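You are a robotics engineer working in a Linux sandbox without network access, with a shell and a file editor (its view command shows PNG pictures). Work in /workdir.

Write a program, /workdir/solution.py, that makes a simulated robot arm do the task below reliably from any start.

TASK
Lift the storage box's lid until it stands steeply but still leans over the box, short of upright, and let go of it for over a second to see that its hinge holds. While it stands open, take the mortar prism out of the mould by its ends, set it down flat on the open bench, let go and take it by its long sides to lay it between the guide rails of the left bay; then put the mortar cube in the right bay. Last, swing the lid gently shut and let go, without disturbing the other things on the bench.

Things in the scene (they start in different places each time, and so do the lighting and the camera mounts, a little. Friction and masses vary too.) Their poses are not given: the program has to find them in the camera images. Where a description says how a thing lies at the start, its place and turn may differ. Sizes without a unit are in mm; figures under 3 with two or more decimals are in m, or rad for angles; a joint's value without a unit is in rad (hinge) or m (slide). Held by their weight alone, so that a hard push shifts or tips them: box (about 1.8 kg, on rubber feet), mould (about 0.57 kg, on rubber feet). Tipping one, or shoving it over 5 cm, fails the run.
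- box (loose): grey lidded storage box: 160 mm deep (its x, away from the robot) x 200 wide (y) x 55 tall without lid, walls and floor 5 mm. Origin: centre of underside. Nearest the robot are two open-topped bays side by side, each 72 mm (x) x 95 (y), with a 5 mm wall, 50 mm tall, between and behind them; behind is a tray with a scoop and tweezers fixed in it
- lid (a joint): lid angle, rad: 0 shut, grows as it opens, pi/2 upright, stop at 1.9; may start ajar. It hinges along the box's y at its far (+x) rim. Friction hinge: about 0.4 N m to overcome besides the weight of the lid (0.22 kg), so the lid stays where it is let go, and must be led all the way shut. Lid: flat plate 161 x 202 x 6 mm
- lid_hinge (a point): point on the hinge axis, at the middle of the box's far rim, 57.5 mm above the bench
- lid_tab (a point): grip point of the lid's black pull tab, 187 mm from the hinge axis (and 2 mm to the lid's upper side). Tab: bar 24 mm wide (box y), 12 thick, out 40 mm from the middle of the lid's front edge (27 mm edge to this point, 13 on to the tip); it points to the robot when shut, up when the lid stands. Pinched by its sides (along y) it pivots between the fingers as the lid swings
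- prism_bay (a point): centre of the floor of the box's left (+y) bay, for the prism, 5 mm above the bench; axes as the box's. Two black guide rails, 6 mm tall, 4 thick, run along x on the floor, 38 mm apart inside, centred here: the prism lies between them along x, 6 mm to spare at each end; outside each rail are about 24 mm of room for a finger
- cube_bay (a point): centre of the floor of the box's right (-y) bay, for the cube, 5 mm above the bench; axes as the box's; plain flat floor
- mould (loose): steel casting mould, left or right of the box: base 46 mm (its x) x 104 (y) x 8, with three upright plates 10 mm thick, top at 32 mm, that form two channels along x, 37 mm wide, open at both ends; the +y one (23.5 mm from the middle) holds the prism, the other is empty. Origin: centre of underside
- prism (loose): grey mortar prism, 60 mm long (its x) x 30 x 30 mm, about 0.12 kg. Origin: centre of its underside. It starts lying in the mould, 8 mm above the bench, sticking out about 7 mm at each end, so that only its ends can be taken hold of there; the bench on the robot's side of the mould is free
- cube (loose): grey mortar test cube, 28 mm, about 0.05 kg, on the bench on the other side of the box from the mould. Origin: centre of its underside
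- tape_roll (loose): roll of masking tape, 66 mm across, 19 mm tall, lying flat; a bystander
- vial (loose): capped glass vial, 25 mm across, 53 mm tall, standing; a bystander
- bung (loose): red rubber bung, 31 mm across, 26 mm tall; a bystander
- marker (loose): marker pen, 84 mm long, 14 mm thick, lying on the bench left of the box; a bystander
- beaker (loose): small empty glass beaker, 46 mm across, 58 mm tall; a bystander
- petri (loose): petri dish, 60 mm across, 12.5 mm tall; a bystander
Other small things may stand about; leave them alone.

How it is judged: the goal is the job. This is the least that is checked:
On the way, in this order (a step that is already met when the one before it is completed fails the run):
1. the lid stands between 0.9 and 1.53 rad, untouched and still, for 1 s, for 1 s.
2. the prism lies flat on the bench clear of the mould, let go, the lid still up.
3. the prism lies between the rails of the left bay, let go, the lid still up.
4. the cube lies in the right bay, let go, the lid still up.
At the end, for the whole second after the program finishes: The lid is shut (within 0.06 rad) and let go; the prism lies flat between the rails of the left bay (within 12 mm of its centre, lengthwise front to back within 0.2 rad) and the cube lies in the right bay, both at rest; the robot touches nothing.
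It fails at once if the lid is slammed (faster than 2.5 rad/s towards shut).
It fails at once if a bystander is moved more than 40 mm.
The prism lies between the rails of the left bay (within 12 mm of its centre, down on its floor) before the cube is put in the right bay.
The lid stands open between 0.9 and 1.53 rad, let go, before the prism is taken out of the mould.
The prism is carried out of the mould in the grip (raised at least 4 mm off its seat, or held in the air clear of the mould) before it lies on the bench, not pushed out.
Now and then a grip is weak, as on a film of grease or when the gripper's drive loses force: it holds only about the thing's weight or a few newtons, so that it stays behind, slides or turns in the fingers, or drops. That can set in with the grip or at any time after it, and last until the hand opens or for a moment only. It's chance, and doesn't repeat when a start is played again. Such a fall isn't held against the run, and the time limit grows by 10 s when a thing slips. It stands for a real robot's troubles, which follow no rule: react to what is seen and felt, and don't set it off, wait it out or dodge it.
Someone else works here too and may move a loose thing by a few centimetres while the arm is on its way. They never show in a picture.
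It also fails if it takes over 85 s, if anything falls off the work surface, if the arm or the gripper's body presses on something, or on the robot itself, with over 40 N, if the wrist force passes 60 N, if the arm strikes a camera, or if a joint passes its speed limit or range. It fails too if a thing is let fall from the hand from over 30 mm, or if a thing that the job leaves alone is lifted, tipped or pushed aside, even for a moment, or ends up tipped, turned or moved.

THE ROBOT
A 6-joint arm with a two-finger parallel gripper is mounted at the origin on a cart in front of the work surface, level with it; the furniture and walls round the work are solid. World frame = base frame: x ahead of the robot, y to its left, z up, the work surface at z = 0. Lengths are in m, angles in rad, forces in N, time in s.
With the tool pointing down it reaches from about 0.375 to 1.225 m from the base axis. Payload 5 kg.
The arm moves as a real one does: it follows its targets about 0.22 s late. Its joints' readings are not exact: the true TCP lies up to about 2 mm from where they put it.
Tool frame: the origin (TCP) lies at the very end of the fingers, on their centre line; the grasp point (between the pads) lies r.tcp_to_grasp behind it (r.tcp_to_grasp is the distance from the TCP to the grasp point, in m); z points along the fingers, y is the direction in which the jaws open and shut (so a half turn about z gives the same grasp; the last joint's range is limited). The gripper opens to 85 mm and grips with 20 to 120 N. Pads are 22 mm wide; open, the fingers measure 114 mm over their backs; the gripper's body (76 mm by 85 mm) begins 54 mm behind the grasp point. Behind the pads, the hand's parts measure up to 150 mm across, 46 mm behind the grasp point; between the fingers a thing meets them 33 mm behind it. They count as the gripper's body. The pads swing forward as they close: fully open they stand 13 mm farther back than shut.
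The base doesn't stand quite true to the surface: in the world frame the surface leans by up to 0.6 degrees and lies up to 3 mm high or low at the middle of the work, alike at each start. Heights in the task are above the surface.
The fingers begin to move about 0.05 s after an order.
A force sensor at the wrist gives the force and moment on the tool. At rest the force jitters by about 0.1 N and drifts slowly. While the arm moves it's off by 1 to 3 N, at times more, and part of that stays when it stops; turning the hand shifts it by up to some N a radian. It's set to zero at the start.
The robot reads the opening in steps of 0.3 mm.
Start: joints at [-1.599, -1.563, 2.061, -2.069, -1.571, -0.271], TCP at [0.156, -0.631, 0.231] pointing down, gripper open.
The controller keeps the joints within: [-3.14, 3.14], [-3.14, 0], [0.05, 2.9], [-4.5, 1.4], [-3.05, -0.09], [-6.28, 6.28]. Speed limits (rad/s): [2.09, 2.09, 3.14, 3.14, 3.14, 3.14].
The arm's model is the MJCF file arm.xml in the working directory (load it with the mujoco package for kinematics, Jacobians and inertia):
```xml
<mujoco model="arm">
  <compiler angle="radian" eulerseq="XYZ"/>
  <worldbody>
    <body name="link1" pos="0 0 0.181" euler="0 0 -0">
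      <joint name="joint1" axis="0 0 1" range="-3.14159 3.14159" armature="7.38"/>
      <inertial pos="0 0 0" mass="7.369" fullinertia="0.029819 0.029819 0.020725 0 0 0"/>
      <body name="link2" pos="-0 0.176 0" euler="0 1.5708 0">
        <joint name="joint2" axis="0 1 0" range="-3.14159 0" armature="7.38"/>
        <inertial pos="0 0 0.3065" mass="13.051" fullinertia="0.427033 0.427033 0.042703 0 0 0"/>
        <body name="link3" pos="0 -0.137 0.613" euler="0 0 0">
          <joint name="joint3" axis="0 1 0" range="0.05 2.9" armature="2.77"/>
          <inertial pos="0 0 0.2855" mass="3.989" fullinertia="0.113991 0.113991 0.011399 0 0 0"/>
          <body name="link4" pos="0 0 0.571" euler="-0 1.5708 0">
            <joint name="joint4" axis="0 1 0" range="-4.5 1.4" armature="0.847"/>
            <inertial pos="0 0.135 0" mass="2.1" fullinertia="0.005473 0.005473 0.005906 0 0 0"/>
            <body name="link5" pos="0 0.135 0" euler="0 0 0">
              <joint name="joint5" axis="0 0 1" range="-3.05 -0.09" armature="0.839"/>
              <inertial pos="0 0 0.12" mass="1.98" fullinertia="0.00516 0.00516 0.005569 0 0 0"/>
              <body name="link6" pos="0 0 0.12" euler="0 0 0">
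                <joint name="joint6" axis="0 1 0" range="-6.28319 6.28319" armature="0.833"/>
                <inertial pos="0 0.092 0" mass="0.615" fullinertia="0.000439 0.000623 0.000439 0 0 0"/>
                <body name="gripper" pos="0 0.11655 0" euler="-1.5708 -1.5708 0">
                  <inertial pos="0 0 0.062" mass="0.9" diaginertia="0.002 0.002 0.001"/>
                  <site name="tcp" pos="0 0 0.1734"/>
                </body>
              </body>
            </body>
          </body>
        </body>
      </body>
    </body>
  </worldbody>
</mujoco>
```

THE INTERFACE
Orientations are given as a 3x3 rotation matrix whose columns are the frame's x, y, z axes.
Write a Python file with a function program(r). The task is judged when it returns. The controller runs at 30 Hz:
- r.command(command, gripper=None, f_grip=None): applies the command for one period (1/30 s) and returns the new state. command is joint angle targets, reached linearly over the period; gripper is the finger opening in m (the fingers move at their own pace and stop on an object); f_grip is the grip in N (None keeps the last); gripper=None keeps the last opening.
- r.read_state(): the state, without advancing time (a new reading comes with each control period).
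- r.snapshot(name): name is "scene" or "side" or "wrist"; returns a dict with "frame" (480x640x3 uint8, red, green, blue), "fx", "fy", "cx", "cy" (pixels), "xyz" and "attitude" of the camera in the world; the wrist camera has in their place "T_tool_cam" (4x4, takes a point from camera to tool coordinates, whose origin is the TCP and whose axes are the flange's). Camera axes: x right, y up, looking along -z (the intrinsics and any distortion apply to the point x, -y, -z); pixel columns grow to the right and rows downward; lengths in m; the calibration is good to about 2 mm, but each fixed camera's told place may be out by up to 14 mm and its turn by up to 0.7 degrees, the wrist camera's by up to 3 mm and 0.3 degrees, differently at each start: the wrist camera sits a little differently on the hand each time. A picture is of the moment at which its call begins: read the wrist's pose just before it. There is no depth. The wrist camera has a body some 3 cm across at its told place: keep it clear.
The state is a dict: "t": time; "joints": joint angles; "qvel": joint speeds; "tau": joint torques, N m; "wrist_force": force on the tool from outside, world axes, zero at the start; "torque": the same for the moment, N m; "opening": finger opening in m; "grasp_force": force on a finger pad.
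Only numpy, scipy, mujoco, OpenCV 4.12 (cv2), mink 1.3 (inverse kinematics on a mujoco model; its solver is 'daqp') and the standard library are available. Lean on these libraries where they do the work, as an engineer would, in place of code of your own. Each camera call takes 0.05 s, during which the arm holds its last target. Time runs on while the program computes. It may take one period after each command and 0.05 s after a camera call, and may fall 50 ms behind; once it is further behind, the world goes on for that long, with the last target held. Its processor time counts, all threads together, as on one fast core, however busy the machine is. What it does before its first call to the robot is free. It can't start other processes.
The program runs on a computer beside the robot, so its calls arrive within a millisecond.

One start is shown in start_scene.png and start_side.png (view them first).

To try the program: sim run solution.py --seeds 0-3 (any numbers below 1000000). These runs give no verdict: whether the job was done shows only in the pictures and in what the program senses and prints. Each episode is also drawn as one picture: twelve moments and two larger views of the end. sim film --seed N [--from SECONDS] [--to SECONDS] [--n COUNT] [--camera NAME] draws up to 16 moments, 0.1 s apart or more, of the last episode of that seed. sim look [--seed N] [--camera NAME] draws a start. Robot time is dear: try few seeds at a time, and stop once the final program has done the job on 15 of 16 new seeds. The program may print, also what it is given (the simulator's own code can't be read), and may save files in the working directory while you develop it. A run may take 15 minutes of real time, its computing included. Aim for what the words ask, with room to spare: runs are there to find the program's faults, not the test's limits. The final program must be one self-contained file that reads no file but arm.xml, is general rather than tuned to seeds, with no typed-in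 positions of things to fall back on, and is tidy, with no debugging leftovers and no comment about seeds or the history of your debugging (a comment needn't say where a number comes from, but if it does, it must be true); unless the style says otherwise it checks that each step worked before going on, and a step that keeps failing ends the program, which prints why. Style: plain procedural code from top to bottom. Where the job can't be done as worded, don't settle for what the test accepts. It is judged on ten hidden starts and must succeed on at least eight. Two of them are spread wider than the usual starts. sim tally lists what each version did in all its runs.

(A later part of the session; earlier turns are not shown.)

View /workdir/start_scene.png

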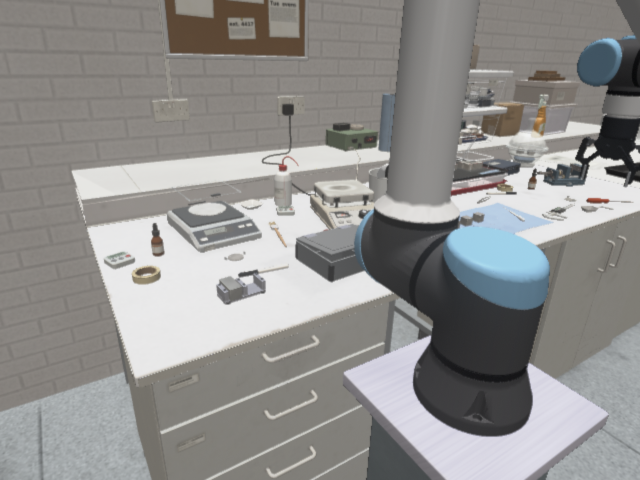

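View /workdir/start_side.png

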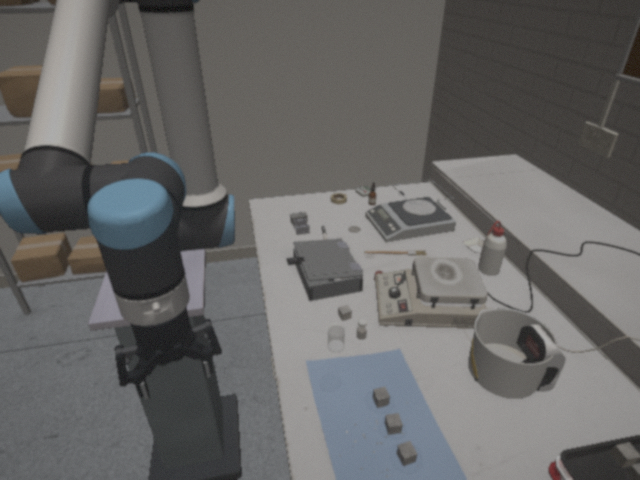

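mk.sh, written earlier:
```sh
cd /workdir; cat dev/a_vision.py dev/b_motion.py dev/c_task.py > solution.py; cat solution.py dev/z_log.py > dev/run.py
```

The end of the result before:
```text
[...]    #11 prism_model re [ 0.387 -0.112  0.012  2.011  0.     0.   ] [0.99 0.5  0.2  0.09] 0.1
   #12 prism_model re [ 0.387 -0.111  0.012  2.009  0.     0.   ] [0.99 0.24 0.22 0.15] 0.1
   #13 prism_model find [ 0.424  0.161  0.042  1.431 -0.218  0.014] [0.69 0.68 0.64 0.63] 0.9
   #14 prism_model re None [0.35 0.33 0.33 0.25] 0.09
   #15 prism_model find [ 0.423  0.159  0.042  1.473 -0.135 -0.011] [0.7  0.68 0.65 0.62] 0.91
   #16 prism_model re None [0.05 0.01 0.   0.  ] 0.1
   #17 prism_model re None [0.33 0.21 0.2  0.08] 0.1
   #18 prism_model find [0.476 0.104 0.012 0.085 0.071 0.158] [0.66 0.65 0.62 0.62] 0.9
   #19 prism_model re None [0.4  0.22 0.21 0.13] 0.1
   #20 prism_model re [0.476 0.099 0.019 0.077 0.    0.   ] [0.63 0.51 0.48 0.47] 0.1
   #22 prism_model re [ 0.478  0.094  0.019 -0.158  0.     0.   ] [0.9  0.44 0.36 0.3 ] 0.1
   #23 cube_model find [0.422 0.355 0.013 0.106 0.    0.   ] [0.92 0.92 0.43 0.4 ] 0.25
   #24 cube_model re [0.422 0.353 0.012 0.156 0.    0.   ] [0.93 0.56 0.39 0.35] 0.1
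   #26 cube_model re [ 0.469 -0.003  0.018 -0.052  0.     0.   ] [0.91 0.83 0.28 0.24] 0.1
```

```bash
cd /workdir; python - <<'E'
import sys;sys.path.insert(0,'dev');from ed import rep
rep('c','''        if tint is not None:
            quality -=''','''        floating = pose[2] - scene.box[2] > 0.035 and gap_to(others, pose[:3]) > 0.012
        if tint is not None and not floating:
            quality -=''')
rep('c','''        return match_brick(view, scene, brick, varied(guess, turns, rises=(0.003, 0.03, 0.055)), reach, 0.0025,
                           [0.02, 0.02, 0.01, 0.2, 0.3, 0.3], 16, GOOD_BRICK)''','''        guesses = [pose + [0, 0, rise, 0, 0, roll] for pose in varied(guess, turns)
                   for rise, roll in ((0.003, 0), (0.01, 0.35), (0.01, -0.35), (0.03, 0), (0.055, 0))]
        return match_brick(view, scene, brick, guesses, reach, 0.003, [0.02, 0.02, 0.01, 0.2, 0.4, 0.4], 24, GOOD_BRICK)''')
s=open('dev/c_task.py').read();g=s[s.index('def gap_to'):s.index('def in_mould')]
rep('c',g,'');rep('a','# ---------------------------------------------------------------- vision',g+'# ---------------------------------------------------------------- vision')
E
sh dev/mk.sh; OMP_NUM_THREADS=1 python dev/t10.py | grep -e find -e data | cut -c1-110;  mv data/r_* data/old; (cat dev/run.py; echo "SALT=1;NUM=1;PLANS=[(.06,False,.5,.9),(.03,False,.9,1.3),(.03,False,1.1,2.4),(.028,False,1.1,1.6)]"; cat dev/inj.py) > dev/drop.py; sim run dev/drop.py --seeds 12,14,18-21 | grep -v -e drawn -e printed
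```

```text
data/r_8902.pkl [ 0.332 -0.51   0.   ] [0.912 0.48  0.   ] [(array([0.466, 0.392]), 0.62), (array([ 0.678, -0.
   #10 prism_model find [ 0.414  0.418  0.014  0.4   -0.027  0.031] [0.93 0.91 0.85 0.82] 0.93
   #17 cube_model find [ 0.532 -0.328  0.013  0.591  0.     0.   ] [0.97 0.96 0.96 0.56] 0.22
   #19 cube_model find [ 0.525 -0.095  0.009  0.081 -0.037 -0.019] [0.88 0.85 0.85 0.72] 0.51
data/r_a1aa.pkl [ 0.332 -0.512  0.   ] [0.912 0.478 0.   ] [(array([0.485, 0.182]), 0.34), (array([ 0.501, -0.
   #8 prism_model find [ 0.412 -0.215  0.013  0.476 -0.022  0.023] [0.95 0.95 0.83 0.8 ] 0.93
   #12 cube_model find [0.479 0.396 0.013 0.1   0.    0.   ] [0.92 0.88 0.41 0.39] 0.22
   #14 cube_model find [ 0.513  0.099  0.015  0.238 -0.033 -0.084] [0.82 0.81 0.8  0.69] 0.51
   #16 cube_model find [ 0.514  0.1    0.012  0.294 -0.03  -0.053] [0.94 0.88 0.83 0.6 ] 0.5
   #18 cube_model find [ 0.511  0.103  0.024  0.188 -0.046  0.04 ] [0.92 0.91 0.89 0.86] 0.49
   #20 cube_model find [ 0.514  0.104  0.012  0.168 -0.033 -0.023] [0.92 0.88 0.88 0.87] 0.51
data/r_b631.pkl [ 0.325 -0.51   0.   ] [0.915 0.48  0.   ] [(array([0.512, 0.318]), 0.53), (array([ 0.666, -0.
   #17 cube_model find None [0.78 0.56 0.51 0.47] 0.26
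   #18 cube_model find None [0.32 0.31 0.26 0.23] 0.26
   #19 cube_model find [ 0.383 -0.304  0.013 -0.556  0.     0.   ] [0.97 0.66 0.63 0.58] 0.24
   #21 cube_model find [ 0.383 -0.304  0.009 -0.546 -0.038  0.019] [0.9  0.87 0.86 0.84] 0.56
data/r_bb57.pkl [ 0.334 -0.508  0.   ] [0.914 0.472 0.   ] [(array([0.496, 0.191]), 0.72), (array([ 0.683, -0.
   #8 prism_model find [ 0.499  0.218  0.02  -0.094 -0.009  0.064] [1.   0.95 0.92 0.85] 0.98
   #10 prism_model find [ 0.42   0.212  0.014 -0.743 -0.02   0.027] [0.92 0.92 0.83 0.71] 0.96
   #17 cube_model find [ 0.57  -0.233  0.013 -0.326  0.     0.   ] [0.85 0.61 0.55 0.55] 0.21
   #19 cube_model find [ 0.568 -0.243  0.01   0.557 -0.041 -0.027] [0.92 0.91 0.91 0.88] 0.5
data/r_d9fb.pkl [ 0.334 -0.511  0.   ] [0.914 0.479 0.   ] [(array([0.784, 0.194]), 0.31), (array([ 0.56 , -0.
   #8 prism_model find [ 0.481 -0.087  0.013 -0.296 -0.031 -0.022] [0.95 0.95 0.91 0.89] 0.95
   #12 cube_model find [ 0.488  0.367  0.014 -0.577  0.     0.   ] [0.97 0.97 0.96 0.8 ] 0.21
data/r_f154.pkl [ 0.323 -0.513  0.   ] [0.913 0.477 0.   ] [(array([0.446, 0.2  ]), 0.3), (array([ 0.451, -0.1
   #13 prism_model find [ 0.423  0.161  0.042  1.451 -0.066 -0.055] [0.86 0.75 0.66 0.66] 0.95
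   #15 prism_model find None [0.82 0.82 0.69 0.69] 0.9
   #18 prism_model find None [0.66 0.66 0.65 0.63] 0.93
   #23 cube_model find [0.422 0.355 0.013 0.106 0.    0.   ] [0.92 0.92 0.43 0.4 ] 0.21
seed 12: ran (52.16 s, 6.16 s of it while the program computed)
  peaks (forces smoothed over 0.04 s; joint_speed as a share of its limit): {'wrist_N': 44.92, 'joint_speed': 0.69}
    inject (np.float64(0.03), False) 28
    Stopped: the prism could not be laid in its bay
    log d9fb grips 3 fallen 4
seed 14: ran (66.86 s, 7.26 s of it while the program computed)
  peaks (forces smoothed over 0.04 s; joint_speed as a share of its limit): {'wrist_N': 21.38, 'joint_speed': 0.69}
    inject (np.float64(0.03), np.False_) 48
    Stopped: the prism could not be laid in its bay
    log a1aa grips 7 fallen 5
seed 18: ran (58.73 s, 4.3 s of it while the program computed)
  peaks (forces smoothed over 0.04 s; joint_speed as a share of its limit): {'wrist_N': 21.81, 'joint_speed': 0.69}; upsets: ['box was moved 35 mm at 5.9 s']
    inject (np.float64(0.028), np.False_) 42
    Done: the prism and the cube are in their bays and the lid is shut.
    log 7233 grips 5 fallen 1
seed 19: ran (65.56 s, 5.17 s of it while the program computed)
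  peaks (forces smoothed over 0.04 s; joint_speed as a share of its limit): {'wrist_N': 19.23, 'joint_speed': 0.69}
    inject (np.float64(0.06), False) 15
    Done: the prism and the cube are in their bays and the lid is shut.
    log 25f5 grips 6 fallen 1
seed 20: ran (49.19 s, 5.96 s of it while the program computed)
  peaks (forces smoothed over 0.04 s; joint_speed as a share of its limit): {'wrist_N': 49.05, 'joint_speed': 0.71}; upsets: ['box was moved 26 mm at 5.6 s']
    inject (np.float64(0.03), np.False_) 47
    Stopped: the prism could not be laid in its bay
    log 6065 grips 3 fallen 4
seed 21: ran (68.95 s, 5.23 s of it while the program computed)
  peaks (forces smoothed over 0.04 s; joint_speed as a share of its limit): {'wrist_N': 21.65, 'joint_speed': 0.69}
    inject (np.float64(0.03), False) 47
    Done: the prism and the cube are in their bays and the lid is shut.
    log 531d grips 7 fallen 2
6 run
```

```bash
cd /workdir; for n in d9fb a1aa 6065; do echo == $n; cut -c1-140 data/r_$n.txt | sed -n '/INJECT/,$p' | grep -v -e lies_in -e mould_model; done; python dev/pk.py d9fb 6065; cat > dev/after.sh <<'E'
i=0; for n in "$@"; do ids=$(sed -n '/INJECT/,$p' data/r_$n.txt | grep -o '#[0-9]*' | tr -d '#' | uniq | head -3); python dev/show.py $n $ids; mv data/m.png data/t$i.png; i=$((i+1)); done; python -c "
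import cv2,numpy as np
cv2.imwrite('data/m.png',np.vstack([cv2.imread(f'data/t{i}.png') for i in range($i)]))"
E
sh dev/after.sh d9fb a1aa 6065
```

View /workdir/data/m.png

```text
== d9fb
28.3 INJECT (np.float64(0.03), False) [ 0.4954  0.0161  0.083  -0.2276]
31.0   #11 prism [ 0.5049  0.0921  0.0159 -1.0475 -0.02   -0.0259] [0.99 0.98 0.97 0.88]
31.0 find_again [ 0.5051  0.0923  0.0159 -1.0443  0.      0.    ] .
31.0 choose_grip [ 0.5051  0.0923  0.0126 -1.0443] 0.055 0.000
33.2   #12 prism [ 0.5043  0.0921  0.0156 -1.0414  0.      0.    ] [0.98 0.62 0.24 0.03]
35.2 back_off None hand [ 0.5048  0.0922  0.05   -1.043 ] op 0.0551 gf 3.9
37.3   #13 prism [ 0.5045  0.0923  0.0154 -1.05   -0.0144 -0.015 ] [0.98 0.98 0.93 0.93]
37.3 find_again [ 0.5045  0.0926  0.0159 -1.05    0.      0.    ] .
37.3 choose_grip [ 0.5045  0.0926  0.0126 -1.05  ] 0.055 0.000
39.5   #14 prism [ 0.5043  0.0922  0.0156 -1.0402  0.      0.    ] [0.99 0.51 0.33 0.25]
41.5 back_off None hand [ 0.5044  0.0924  0.05   -1.0457] op 0.0551 gf 4.1
43.5   #15 prism [ 0.5042  0.0929  0.0184 -1.0401 -0.0207 -0.0238] [0.99 0.98 0.94 0.88]
43.5 find_again [ 0.5047  0.0927  0.0159 -1.0373  0.      0.    ] .
43.5 choose_grip [ 0.5047  0.0927  0.0126 -1.0373] 0.055 0.000
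45.8   #16 prism [ 0.5043  0.0921  0.0156 -1.0418  0.      0.    ] [0.98 0.26 0.2  0.03]
47.8 back_off None hand [ 0.5045  0.0925  0.05   -1.0393] op 0.0551 gf 4.2
49.9   #17 prism [ 0.5042  0.0927  0.0179 -1.0486 -0.0211 -0.0146] [0.98 0.98 0.92 0.91]
49.9 find_again [ 0.5044  0.0924  0.0159 -1.0512  0.      0.    ] .
== a1aa
36.4 INJECT (np.float64(0.03), np.False_) [0.5103 0.0328 0.0815 0.0697]
38.9   #13 prism [ 0.5145  0.0054  0.021   0.059  -0.0172  0.3383] [0.8  0.69 0.68 0.66]
38.9 find_again [ 0.5145  0.0054  0.021   0.059  -0.0172  0.3383] None
38.9 choose_grip [0.5145 0.0054 0.0176 0.059 ] 0.055 0.000
41.2   #14 prism [ 0.5138  0.0054  0.0218  0.0614 -0.0296  0.3543] [0.96 0.49 0.38 0.12]
45.3 close_hand False hand [0.5138 0.0054 0.0185 0.0614] op 0.0346 gf 28.5
47.6   #15 prism [ 0.5202  0.0062  0.0156  0.0422 -0.2663 -0.0927] [0.96 0.92 0.91 0.83]
47.6 find_again [0.5151 0.0066 0.0196 0.083  0.     0.    ] None
47.6 choose_grip [0.5151 0.0066 0.0163 0.083 ] 0.055 0.000
49.8   #16 prism [0.5144 0.0067 0.0201 0.0279 0.     0.    ] [0.75 0.75 0.55 0.48]
53.8 close_hand False hand [0.5144 0.0067 0.0163 0.0279] op 0.0346 gf 26.3
56.1   #17 prism [ 0.5085  0.0067  0.043   0.0465 -0.0814 -0.0096] [0.97 0.95 0.93 0.92]
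56.1 find_again [ 0.5085  0.0067  0.043   0.0465 -0.0814 -0.0096] None
56.1 choose_grip [0.5085 0.0067 0.0397 0.0465] 0.055 0.000
58.1   #18 prism [ 0.5077  0.0073  0.0365  0.0439  0.0004 -0.0106] [0.87 0.68 0.64 0.52]
62.4 close_hand False hand [0.5077 0.0073 0.0332 0.0439] op 0.0343 gf 24.4
64.7   #19 prism [0.5215 0.0107 0.0144 0.0504 0.0434 0.0339] [0.91 0.88 0.88 0.86]
64.7 find_again [0.5215 0.0102 0.0196 0.0408 0.     0.    ] None
== 6065
31.7 INJECT (np.float64(0.03), np.False_) [0.4713 0.0642 0.0837 0.0129]
34.1   #13 prism [ 0.4726  0.0516  0.0249  0.0041 -0.028  -0.4416] [0.98 0.66 0.66 0.65]
34.1 find_again [ 0.4726  0.0516  0.0249  0.0041 -0.028  -0.4416] None
34.1 choose_grip [0.4726 0.0516 0.0216 0.0041] 0.038 0.002
36.3   #14 prism [ 0.4714  0.0512  0.0241  0.0016 -0.0315 -0.4357] [1.   0.54 0.24 0.  ]
37.5 back_off None hand [0.4714 0.0512 0.0241 0.0016] op 0.0382 gf 11.6
39.6   #15 prism [ 0.5471  0.0554  0.0304 -1.4996 -0.0652  0.3813] [0.74 0.71 0.69 0.69]
39.6 find_again [ 0.5471  0.0554  0.0304 -1.4996 -0.0652  0.3813] None
39.6 choose_grip [ 0.5471  0.0554  0.0271 -1.4996] 0.055 0.000
42.1   #16 prism None [0.43 0.32 0.29 0.2 ]
43.6   #17 prism [ 0.5482  0.0585  0.073   1.5943  0.0202 -0.0048] [0.74 0.74 0.73 0.72]
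43.6 find_again [ 0.5482  0.0585  0.073   1.5943  0.0202 -0.0048] None
43.6 choose_grip [ 0.5482  0.0585  0.0696 -1.5473] 0.055 0.000
45.6   #18 prism None [0.73 0.68 0.54 0.52]
46.9   #19 prism [ 0.5721  0.0588  0.0713  1.5202  0.053  -0.0715] [0.81 0.81 0.79 0.79]
46.9 find_again [ 0.5721  0.0588  0.0713  1.5202  0.053  -0.0715] None
d9fb [(22.7, 16), (27.2, 28), (35.1, 50), (41.3, 52), (47.6, 52)]
6065 [(25.4, 14), (30.0, 26), (37.3, 69), (41.4, 74)]
```

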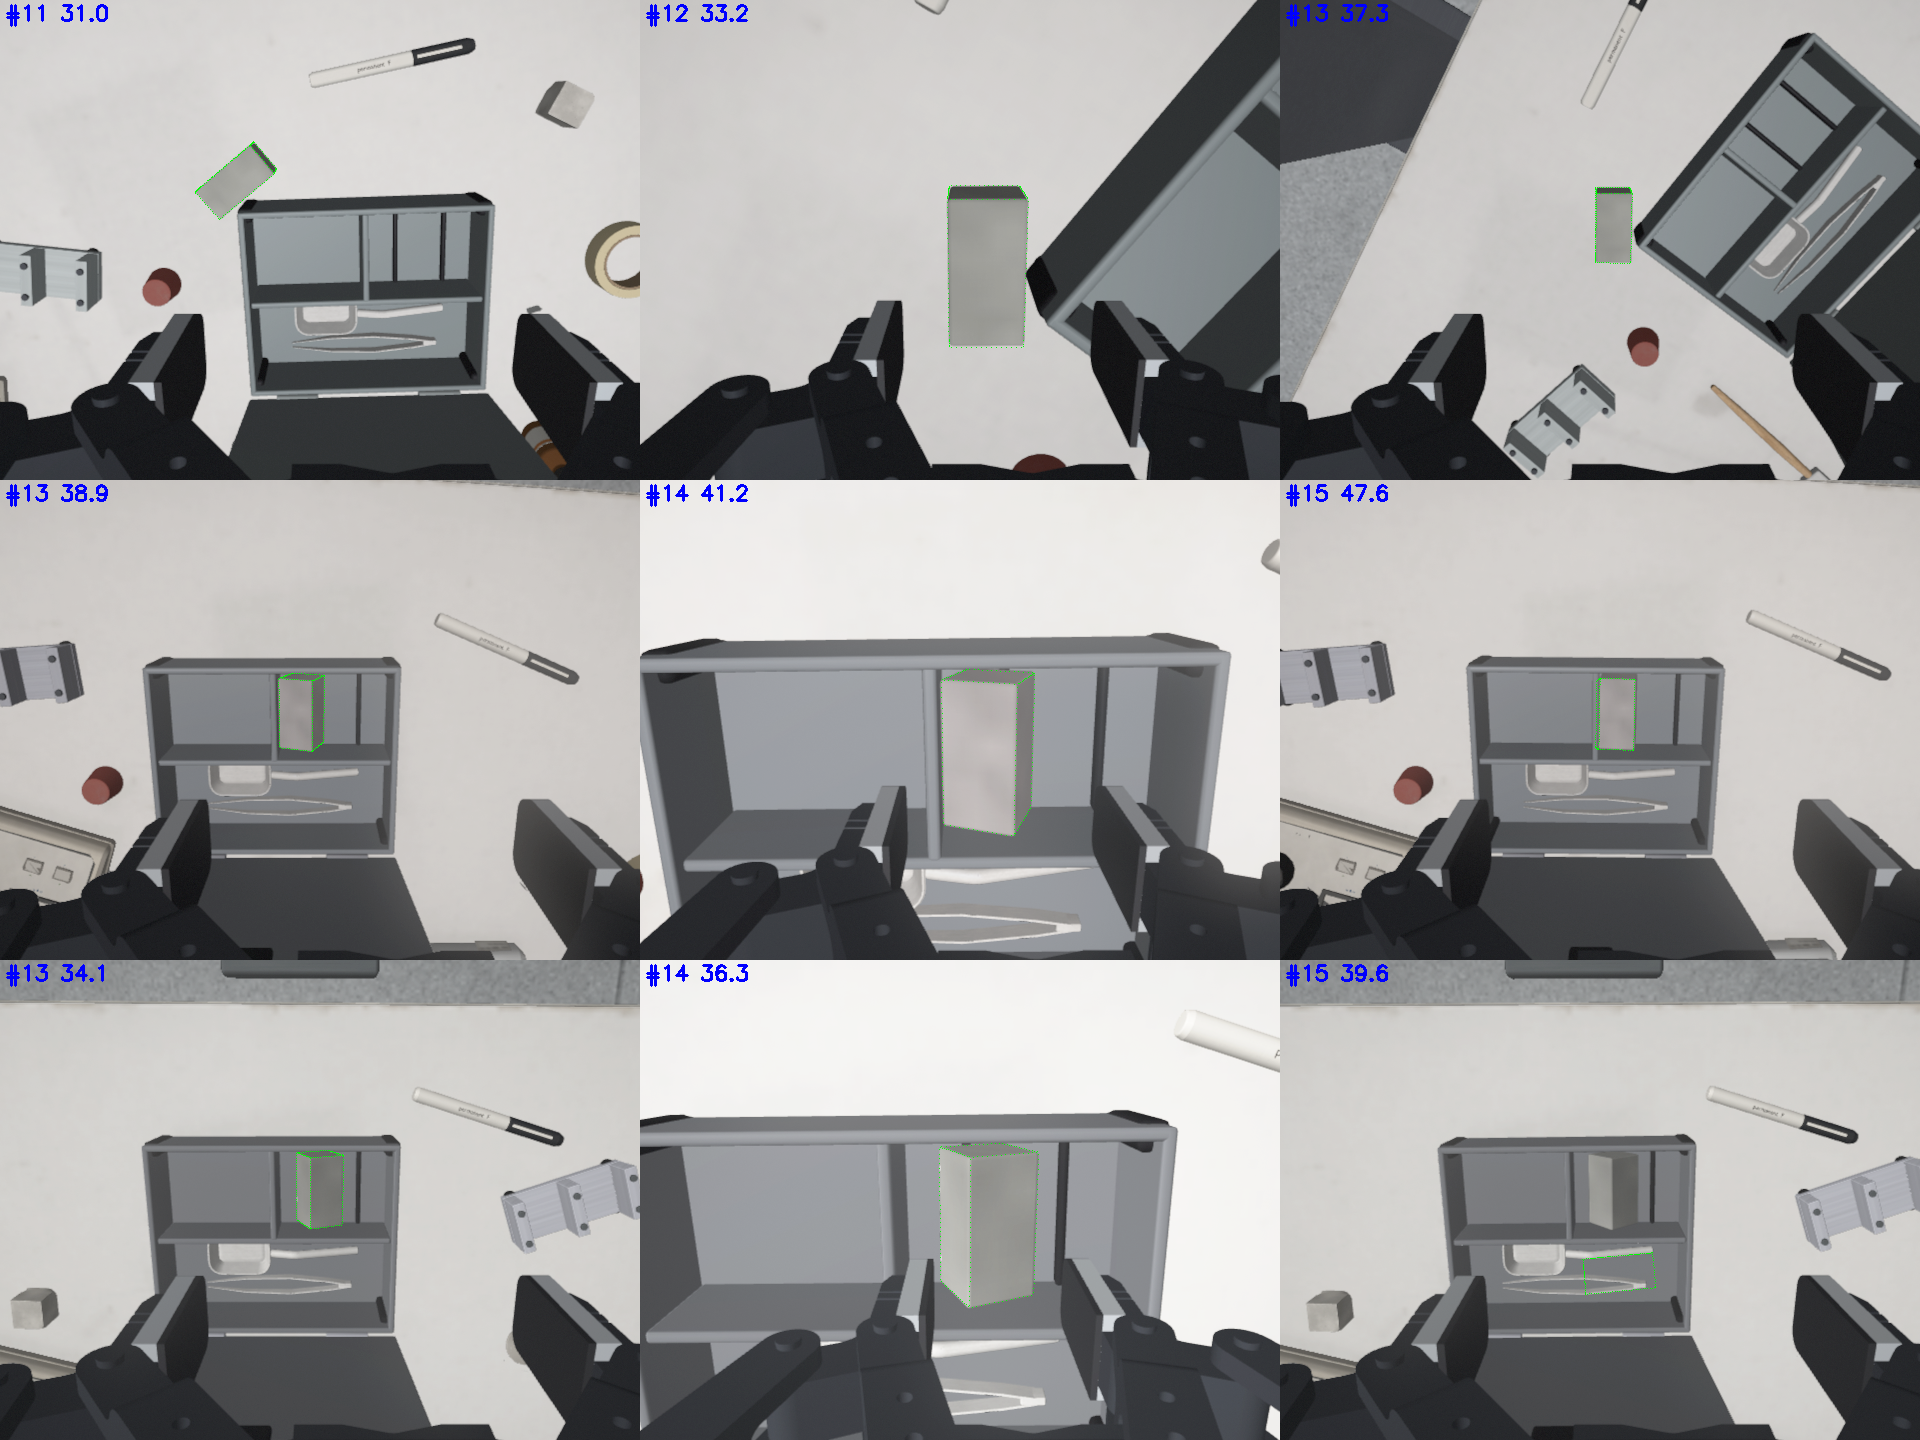

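```bash
cd /workdir; python - <<'E'
import sys;sys.path.insert(0,'dev');from ed import rep
s=open('dev/c_task.py').read()
rep('c',s[s.index('    width = brick.size[0 if by_ends else 1]\n    height'):s.index('def in_mould')],'''    width = brick.size[0 if by_ends else 1]
    height = pose[2] - brick.size[2] / 2 + GRIP_HEIGHT - tip_setback(width)
    yaws = pose[3] + by_ends * np.pi / 2 + brick.symmetry * np.arange(-4, 5)
    corners = out_of(frame([0, 0, 0], *pose[3:]), CORNERS * brick.size / 2)
    most = brick.size[1 if by_ends else 0] / 2 - 0.008
    centred = [(spare, 0.0, 0.0) for spare in (0.025, 0.016, 0.008)]
    cramped = list(product((0.01, 0.004), [0.005], most * np.array([0, -0.5, 0.5, -1, 1])))
    options = []
    for styles in (centred, cramped):
        for (spare, rise, slide), yaw in product(styles, yaws[np.abs(yaws) < YAW_RANGE]):
            opening = min(np.ptp(corners @ [-np.sin(yaw), np.cos(yaw), 0]) + spare, FULL_OPENING)
            points = np.vstack([hand_points(opening), finger_points((opening + width) / 2), finger_points(width)])
            hand = np.r_[out_of(frame(np.r_[pose[:2], height], yaw), [slide, 0, rise]), yaw]
            space = seen = min(0.02, clearance([hand + [0, 0, dz, 0] for dz in (0, 0.03, 0.06)], points, obstacles))
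            if room:
                # The higher up the fingers, the fewer things on the bench are tall enough to matter.
                fingers = finger_points(opening)
                seen = min(space, (0.7 * room(out_of(tool_frame(hand), fingers)) - 0.2 * fingers[:, 2]).min())
            merit = min(seen, spare / 2) + 0.5 * seen + 3 * min(space, 0.005)
            cost = 0.3 * rise + 0.15 * abs(slide) + 0.002 * abs(yaw - liked_yaw)
            options.append((merit - cost, hand, opening, space))
        best = max(options, key=lambda option: option[0])
        if best[3] > 0.005:
            break
    return best[1:]


''')
rep('b','''"""Least distance from the blocks to the hand's points, over the given hand poses."""''','''"""Least distance (negative inside) from the blocks to the hand's points, over the given hand poses."""''')
rep('b','''    return min(np.linalg.norm(np.maximum(np.abs(into(T, cloud)) - half, 0), axis=1).min() for T, half in blocks)''','''    excess = np.array([(np.abs(into(T, cloud)) - half).T for T, half in blocks])
    return (np.linalg.norm(np.maximum(excess, 0), axis=1) + np.minimum(excess.max(axis=1), 0)).min()''')
s=open('dev/c_task.py').read()
rep('c',s[s.index('        if (move(bot, grip, pace'):s.index('            return into(level_frame(grip)')],'''        if space > 0.004 and not pose[4:].any():
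            move(bot, grip, pace=0.5, force_limit=6.0)
        else:      # cramped or tilted: feel the way down
            move(bot, at_height(grip, max(grip[2] + 0.03, scene.box[2] + 0.058)), pace=0.5, force_limit=6.0)
            touch_down(bot, grip[2], 0.0, 5.0)
        if bot.hand[2] < grip[2] + 0.008 and close_hand(bot, brick.size[0 if by_ends else 1], SQUEEZE):
''')
rep('c','into(level_frame(grip), pose[:3])','into(level_frame(bot.hand), pose[:3])')
rep('c','(0.01, -0.35), (0.03','(0.01, -0.35), (0.011, 0.78), (0.03')
E
sh dev/mk.sh; grep -e INJECT -e close_hand -e find_again data/r_531d.txt | cut -c1-120; mv data/r_* data/old; (cat dev/run.py; echo "SALT=1;NUM=1;PLANS=[(.06,False,.5,.9),(.03,False,.9,1.3),(.03,False,1.1,2.4),(.028,False,1.1,1.6)]"; cat dev/inj.py) > dev/drop.py; sim run dev/drop.py --seeds 12,20 | grep -v -e drawn -e printed;for n in d9fb 6065; do echo == $n; cut -c1-140 data/r_$n.txt | sed -n '/INJECT/,/stow/p' | grep -v -e lies_in -e mould_model; done;  sim run dev/run.py --seeds 22-29 | grep -v -e drawn -e printed; python dev/pk.py
```

```text
7.9 close_hand True hand [ 0.4232  0.1459  0.0818 -0.1784] op 0.0234 gf 25.6
19.7 close_hand True hand [ 0.4478 -0.1293  0.0153  1.8491] op 0.0595 gf 25.3
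27.8 close_hand True hand [ 0.4037 -0.04    0.0094  0.2739] op 0.0296 gf 24.8
29.3 INJECT (np.float64(0.03), False) [ 0.4955  0.1858  0.0814 -0.1771]
37.4 close_hand True hand [ 0.5839  0.2774  0.0109 -1.4095] op 0.0275 gf 25.2
40.2 find_again [0.585  0.279  0.0134 0.1506 0.     0.    ] .
43.4 close_hand True hand [ 0.5837  0.2774  0.0112 -1.4155] op 0.0275 gf 25.2
46.2 find_again [0.5849 0.2789 0.0134 0.1462 0.     0.    ] .
49.6 close_hand True hand [ 0.5836  0.2773  0.0112 -1.4207] op 0.0275 gf 25.2
59.7 close_hand True hand [ 0.5704  0.1212  0.2275 -0.1771] op 0.0237 gf 22.9
seed 12: ran (75.05 s, 5.6 s of it while the program computed)
  peaks (forces smoothed over 0.04 s; joint_speed as a share of its limit): {'wrist_N': 19.55, 'joint_speed': 0.69}
    inject (np.float64(0.03), False) 28
    Done: the prism and the cube are in their bays and the lid is shut.
    log d9fb grips 7 fallen 2
seed 20: ran (59.03 s, 6.42 s of it while the program computed)
  peaks (forces smoothed over 0.04 s; joint_speed as a share of its limit): {'wrist_N': 18.56, 'joint_speed': 0.69}; upsets: ['box was moved 26 mm at 5.7 s']
    inject (np.float64(0.03), np.False_) 47
    Stopped: the prism could not be laid in its bay
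    log 6065 grips 3 fallen 4
2 run
== d9fb
28.1 INJECT (np.float64(0.03), False) [ 0.4953  0.0161  0.083  -0.2274]
30.8   #11 prism [ 0.5034  0.0954  0.0165 -1.2037 -0.0196  0.0062] [0.99 0.93 0.9  0.61]
30.8 find_again [ 0.5034  0.0954  0.0159 -1.2031  0.      0.    ] .
30.8 choose_grip [ 0.4955  0.116   0.0176 -1.2031] 0.034 0.001
33.2   #12 prism [ 0.5026  0.0957  0.0156 -1.2029  0.      0.    ] [0.98 0.62 0.53 0.26]
37.9 touch_down False hand [ 0.4947  0.1163  0.0176 -1.2029] op 0.0340 gf 0.0
38.1 close_hand True hand [ 0.4947  0.1163  0.0176 -1.2029] op 0.0293 gf 24.7
39.8   inhand [-0.0018 -0.0003 -0.0034  0.      0.0911  0.    ] 0.609
39.8   inhand [0. 0. 0. 0. 0. 0.] 0.000
39.8   inhand [-0.0033 -0.001   0.0005  0.      0.3299  0.    ] 0.613
39.8   inhand [-0.0018 -0.0003 -0.0034  0.      0.0911  0.    ] 0.609
39.8   inhand [-0.0018 -0.0004 -0.0034  0.     -0.1063  0.    ] 0.443
39.8   inhand [-0.0034 -0.001  -0.0005  0.     -0.2028  0.    ] 0.368
39.8   inhand [-0.0013 -0.0001 -0.0015  0.     -0.0607  0.    ] 0.516
39.8   inhand [-0.0021  0.0001 -0.0004  0.      0.0962  0.    ] 0.564
39.8   inhand [-0.0008 -0.0001 -0.0002  0.      0.1007  0.    ] 0.654
39.8   inhand [-0.0008 -0.0001 -0.0002  0.     -0.1483  0.    ] 0.654
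39.8   inhand [-0.001  -0.0001 -0.0005  0.     -0.2388  0.    ] 0.433
39.8   inhand [-0.0004 -0.      0.0004  0.     -0.003   0.    ] 0.529
39.8   inhand [-0.0022  0.0005 -0.0003  0.     -0.084   0.    ] 0.826
39.8   inhand [0.0002 0.0001 0.003  0.     0.1103 0.    ] 0.641
39.8   inhand [ 0.0002  0.0001  0.0029  0.     -0.1385  0.    ] 0.632
39.8   inhand [-0.      0.0001  0.0026  0.     -0.2242  0.    ] 0.452
39.8   #13 box_model [ 0.6168  0.1831  0.0009 -0.1251  1.3746  0.    ] 0.446 | 0.29 0.29 0.10
43.9 back_off None hand [ 0.5651  0.2399  0.0328 -0.126 ] op 0.0290 gf 26.1
43.9 touch_down True hand [ 0.5651  0.2399  0.0328 -0.126 ] op 0.0290 gf 26.1
46.1   #14 box_model [ 0.6175  0.1827  0.001  -0.1276  1.3741  0.    ] 0.924 | 0.90 0.88 0.86
46.1   #14 prism [ 0.5853  0.237   0.021  -0.127   0.      0.    ] [0.9  0.7  0.57 0.48]
46.1 stow None
== 6065
31.7 INJECT (np.float64(0.03), np.False_) [0.4713 0.0642 0.0837 0.0129]
34.2   #13 prism [ 0.4733  0.0514  0.0246  0.0066 -0.0406 -0.4502] [0.97 0.66 0.66 0.64]
34.2 find_again [ 0.4733  0.0514  0.0246  0.0066 -0.0406 -0.4502] None
34.2 choose_grip [0.4733 0.0514 0.0263 0.0066] 0.050 -0.000
36.5   #14 prism [ 0.4718  0.0509  0.0242  0.0032 -0.0309 -0.4538] [1.   0.52 0.43 0.28]
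39.6 back_off None hand [0.4718 0.0509 0.0386 0.0032] op 0.0500 gf 0.5
39.6 touch_down True hand [0.4718 0.0509 0.0386 0.0032] op 0.0500 gf 0.5
41.7   #15 prism [ 0.473   0.0513  0.0251  0.0079 -0.0318 -0.4451] [0.97 0.69 0.67 0.66]
41.7 find_again [ 0.473   0.0513  0.0251  0.0079 -0.0318 -0.4451] None
41.7 choose_grip [0.473  0.0513 0.0267 0.0079] 0.050 -0.000
43.9   #16 prism [ 0.4718  0.051   0.0242  0.0024 -0.0315 -0.4536] [1.   0.54 0.14 0.  ]
47.1 back_off None hand [0.4718 0.051  0.0386 0.0024] op 0.0500 gf 0.6
47.1 touch_down True hand [0.4718 0.051  0.0386 0.0024] op 0.0500 gf 0.6
49.2   #17 prism [ 0.4728  0.0513  0.0255  0.0114 -0.0225 -0.4468] [0.98 0.69 0.67 0.66]
49.2 find_again [ 0.4728  0.0513  0.0255  0.0114 -0.0225 -0.4468] None
49.2 choose_grip [0.4728 0.0513 0.0272 0.0114] 0.050 -0.000
51.5   #18 prism [ 0.4718  0.051   0.0242  0.0016 -0.0323 -0.4548] [1.   0.58 0.52 0.  ]
54.6 back_off None hand [0.4718 0.051  0.0386 0.0016] op 0.0500 gf 0.5
54.6 touch_down True hand [0.4718 0.051  0.0386 0.0016] op 0.0500 gf 0.5
56.7   #19 prism [ 0.4728  0.0513  0.0254  0.0113 -0.0236 -0.4472] [0.98 0.71 0.7  0.68]
56.7 find_again [ 0.4728  0.0513  0.0254  0.0113 -0.0236 -0.4472] None
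seed 22: ran (57.96 s, 3.81 s of it while the program computed)
  peaks (forces smoothed over 0.04 s; joint_speed as a share of its limit): {'wrist_N': 19.39, 'joint_speed': 0.69}
    Done: the prism and the cube are in their bays and the lid is shut.
    log a5f4 grips 5 fallen 0
seed 23: ran (60.18 s, 4.16 s of it while the program computed)
  peaks (forces smoothed over 0.04 s; joint_speed as a share of its limit): {'wrist_N': 15.54, 'joint_speed': 0.69}; upsets: ['box was moved 27 mm at 5.8 s']
    Done: the prism and the cube are in their bays and the lid is shut.
    log f234 grips 5 fallen 0
seed 24: ran (61.73 s, 4.17 s of it while the program computed)
  peaks (forces smoothed over 0.04 s; joint_speed as a share of its limit): {'wrist_N': 18.63, 'joint_speed': 0.69}; upsets: ['box was moved 35 mm at 5.8 s']
    Done: the prism and the cube are in their bays and the lid is shut.
    log 9569 grips 5 fallen 0
seed 25: ran (58.18 s, 3.86 s of it while the program computed)
  peaks (forces smoothed over 0.04 s; joint_speed as a share of its limit): {'wrist_N': 20.23, 'joint_speed': 0.69}
    Done: the prism and the cube are in their bays and the lid is shut.
    log 0b92 grips 5 fallen 0
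seed 26: ran (58.51 s, 3.89 s of it while the program computed)
  peaks (forces smoothed over 0.04 s; joint_speed as a share of its limit): {'wrist_N': 23.94, 'joint_speed': 0.69}
    Done: the prism and the cube are in their bays and the lid is shut.
    log 3301 grips 5 fallen 0
seed 27: ran (61.49 s, 4.01 s of it while the program computed)
  peaks (forces smoothed over 0.04 s; joint_speed as a share of its limit): {'wrist_N': 21.36, 'joint_speed': 0.69}; upsets: ['box was moved 32 mm at 5.6 s']
    Done: the prism and the cube are in their bays and the lid is shut.
    log 5968 grips 5 fallen 0
seed 28: ran (65.35 s, 4.97 s of it while the program computed)
  peaks (forces smoothed over 0.04 s; joint_speed as a share of its limit): {'wrist_N': 20.6, 'joint_speed': 0.69}
    Done: the prism and the cube are in their bays and the lid is shut.
    log 2a26 grips 6 fallen 1
seed 29: ran (58.25 s, 3.73 s of it while the program computed)
  peaks (forces smoothed over 0.04 s; joint_speed as a share of its limit): {'wrist_N': 18.88, 'joint_speed': 0.69}
    Done: the prism and the cube are in their bays and the lid is shut.
    log 7595 grips 5 fallen 0
8 run
0b92 [(7.8, 9), (23.1, 9), (27.6, 27), (31.8, 13), (39.4, 27), (44.0, 10), (54.2, 16)]
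2a26 [(23.2, 14), (27.7, 26), (34.5, 24), (38.7, 16), (46.0, 24), (50.9, 10), (55.7, 11), (61.4, 17)]
3301 [(23.2, 17), (27.7, 9), (39.2, 26), (44.2, 12), (54.6, 20)]
5968 [(25.8, 13), (30.3, 30), (42.0, 26), (47.2, 10), (51.9, 11), (57.5, 18)]
6065 [(25.4, 14), (30.1, 26), (39.5, 21), (46.9, 21), (54.5, 21)]
7595 [(27.1, 27), (31.6, 12), (38.9, 25), (44.0, 13), (48.7, 12), (54.3, 15)]
9569 [(25.8, 15), (30.2, 28), (34.4, 13), (41.8, 26), (57.8, 15)]
a5f4 [(27.2, 26), (31.8, 13), (39.1, 25), (43.6, 9), (48.4, 13), (54.0, 15)]
d9fb [(22.5, 15), (27.0, 28), (38.0, 14), (50.7, 28), (56.8, 28), (65.6, 12), (71.1, 14)]
f234 [(25.5, 14), (30.0, 28), (34.5, 13), (41.8, 25), (50.6, 14), (56.2, 12)]
```

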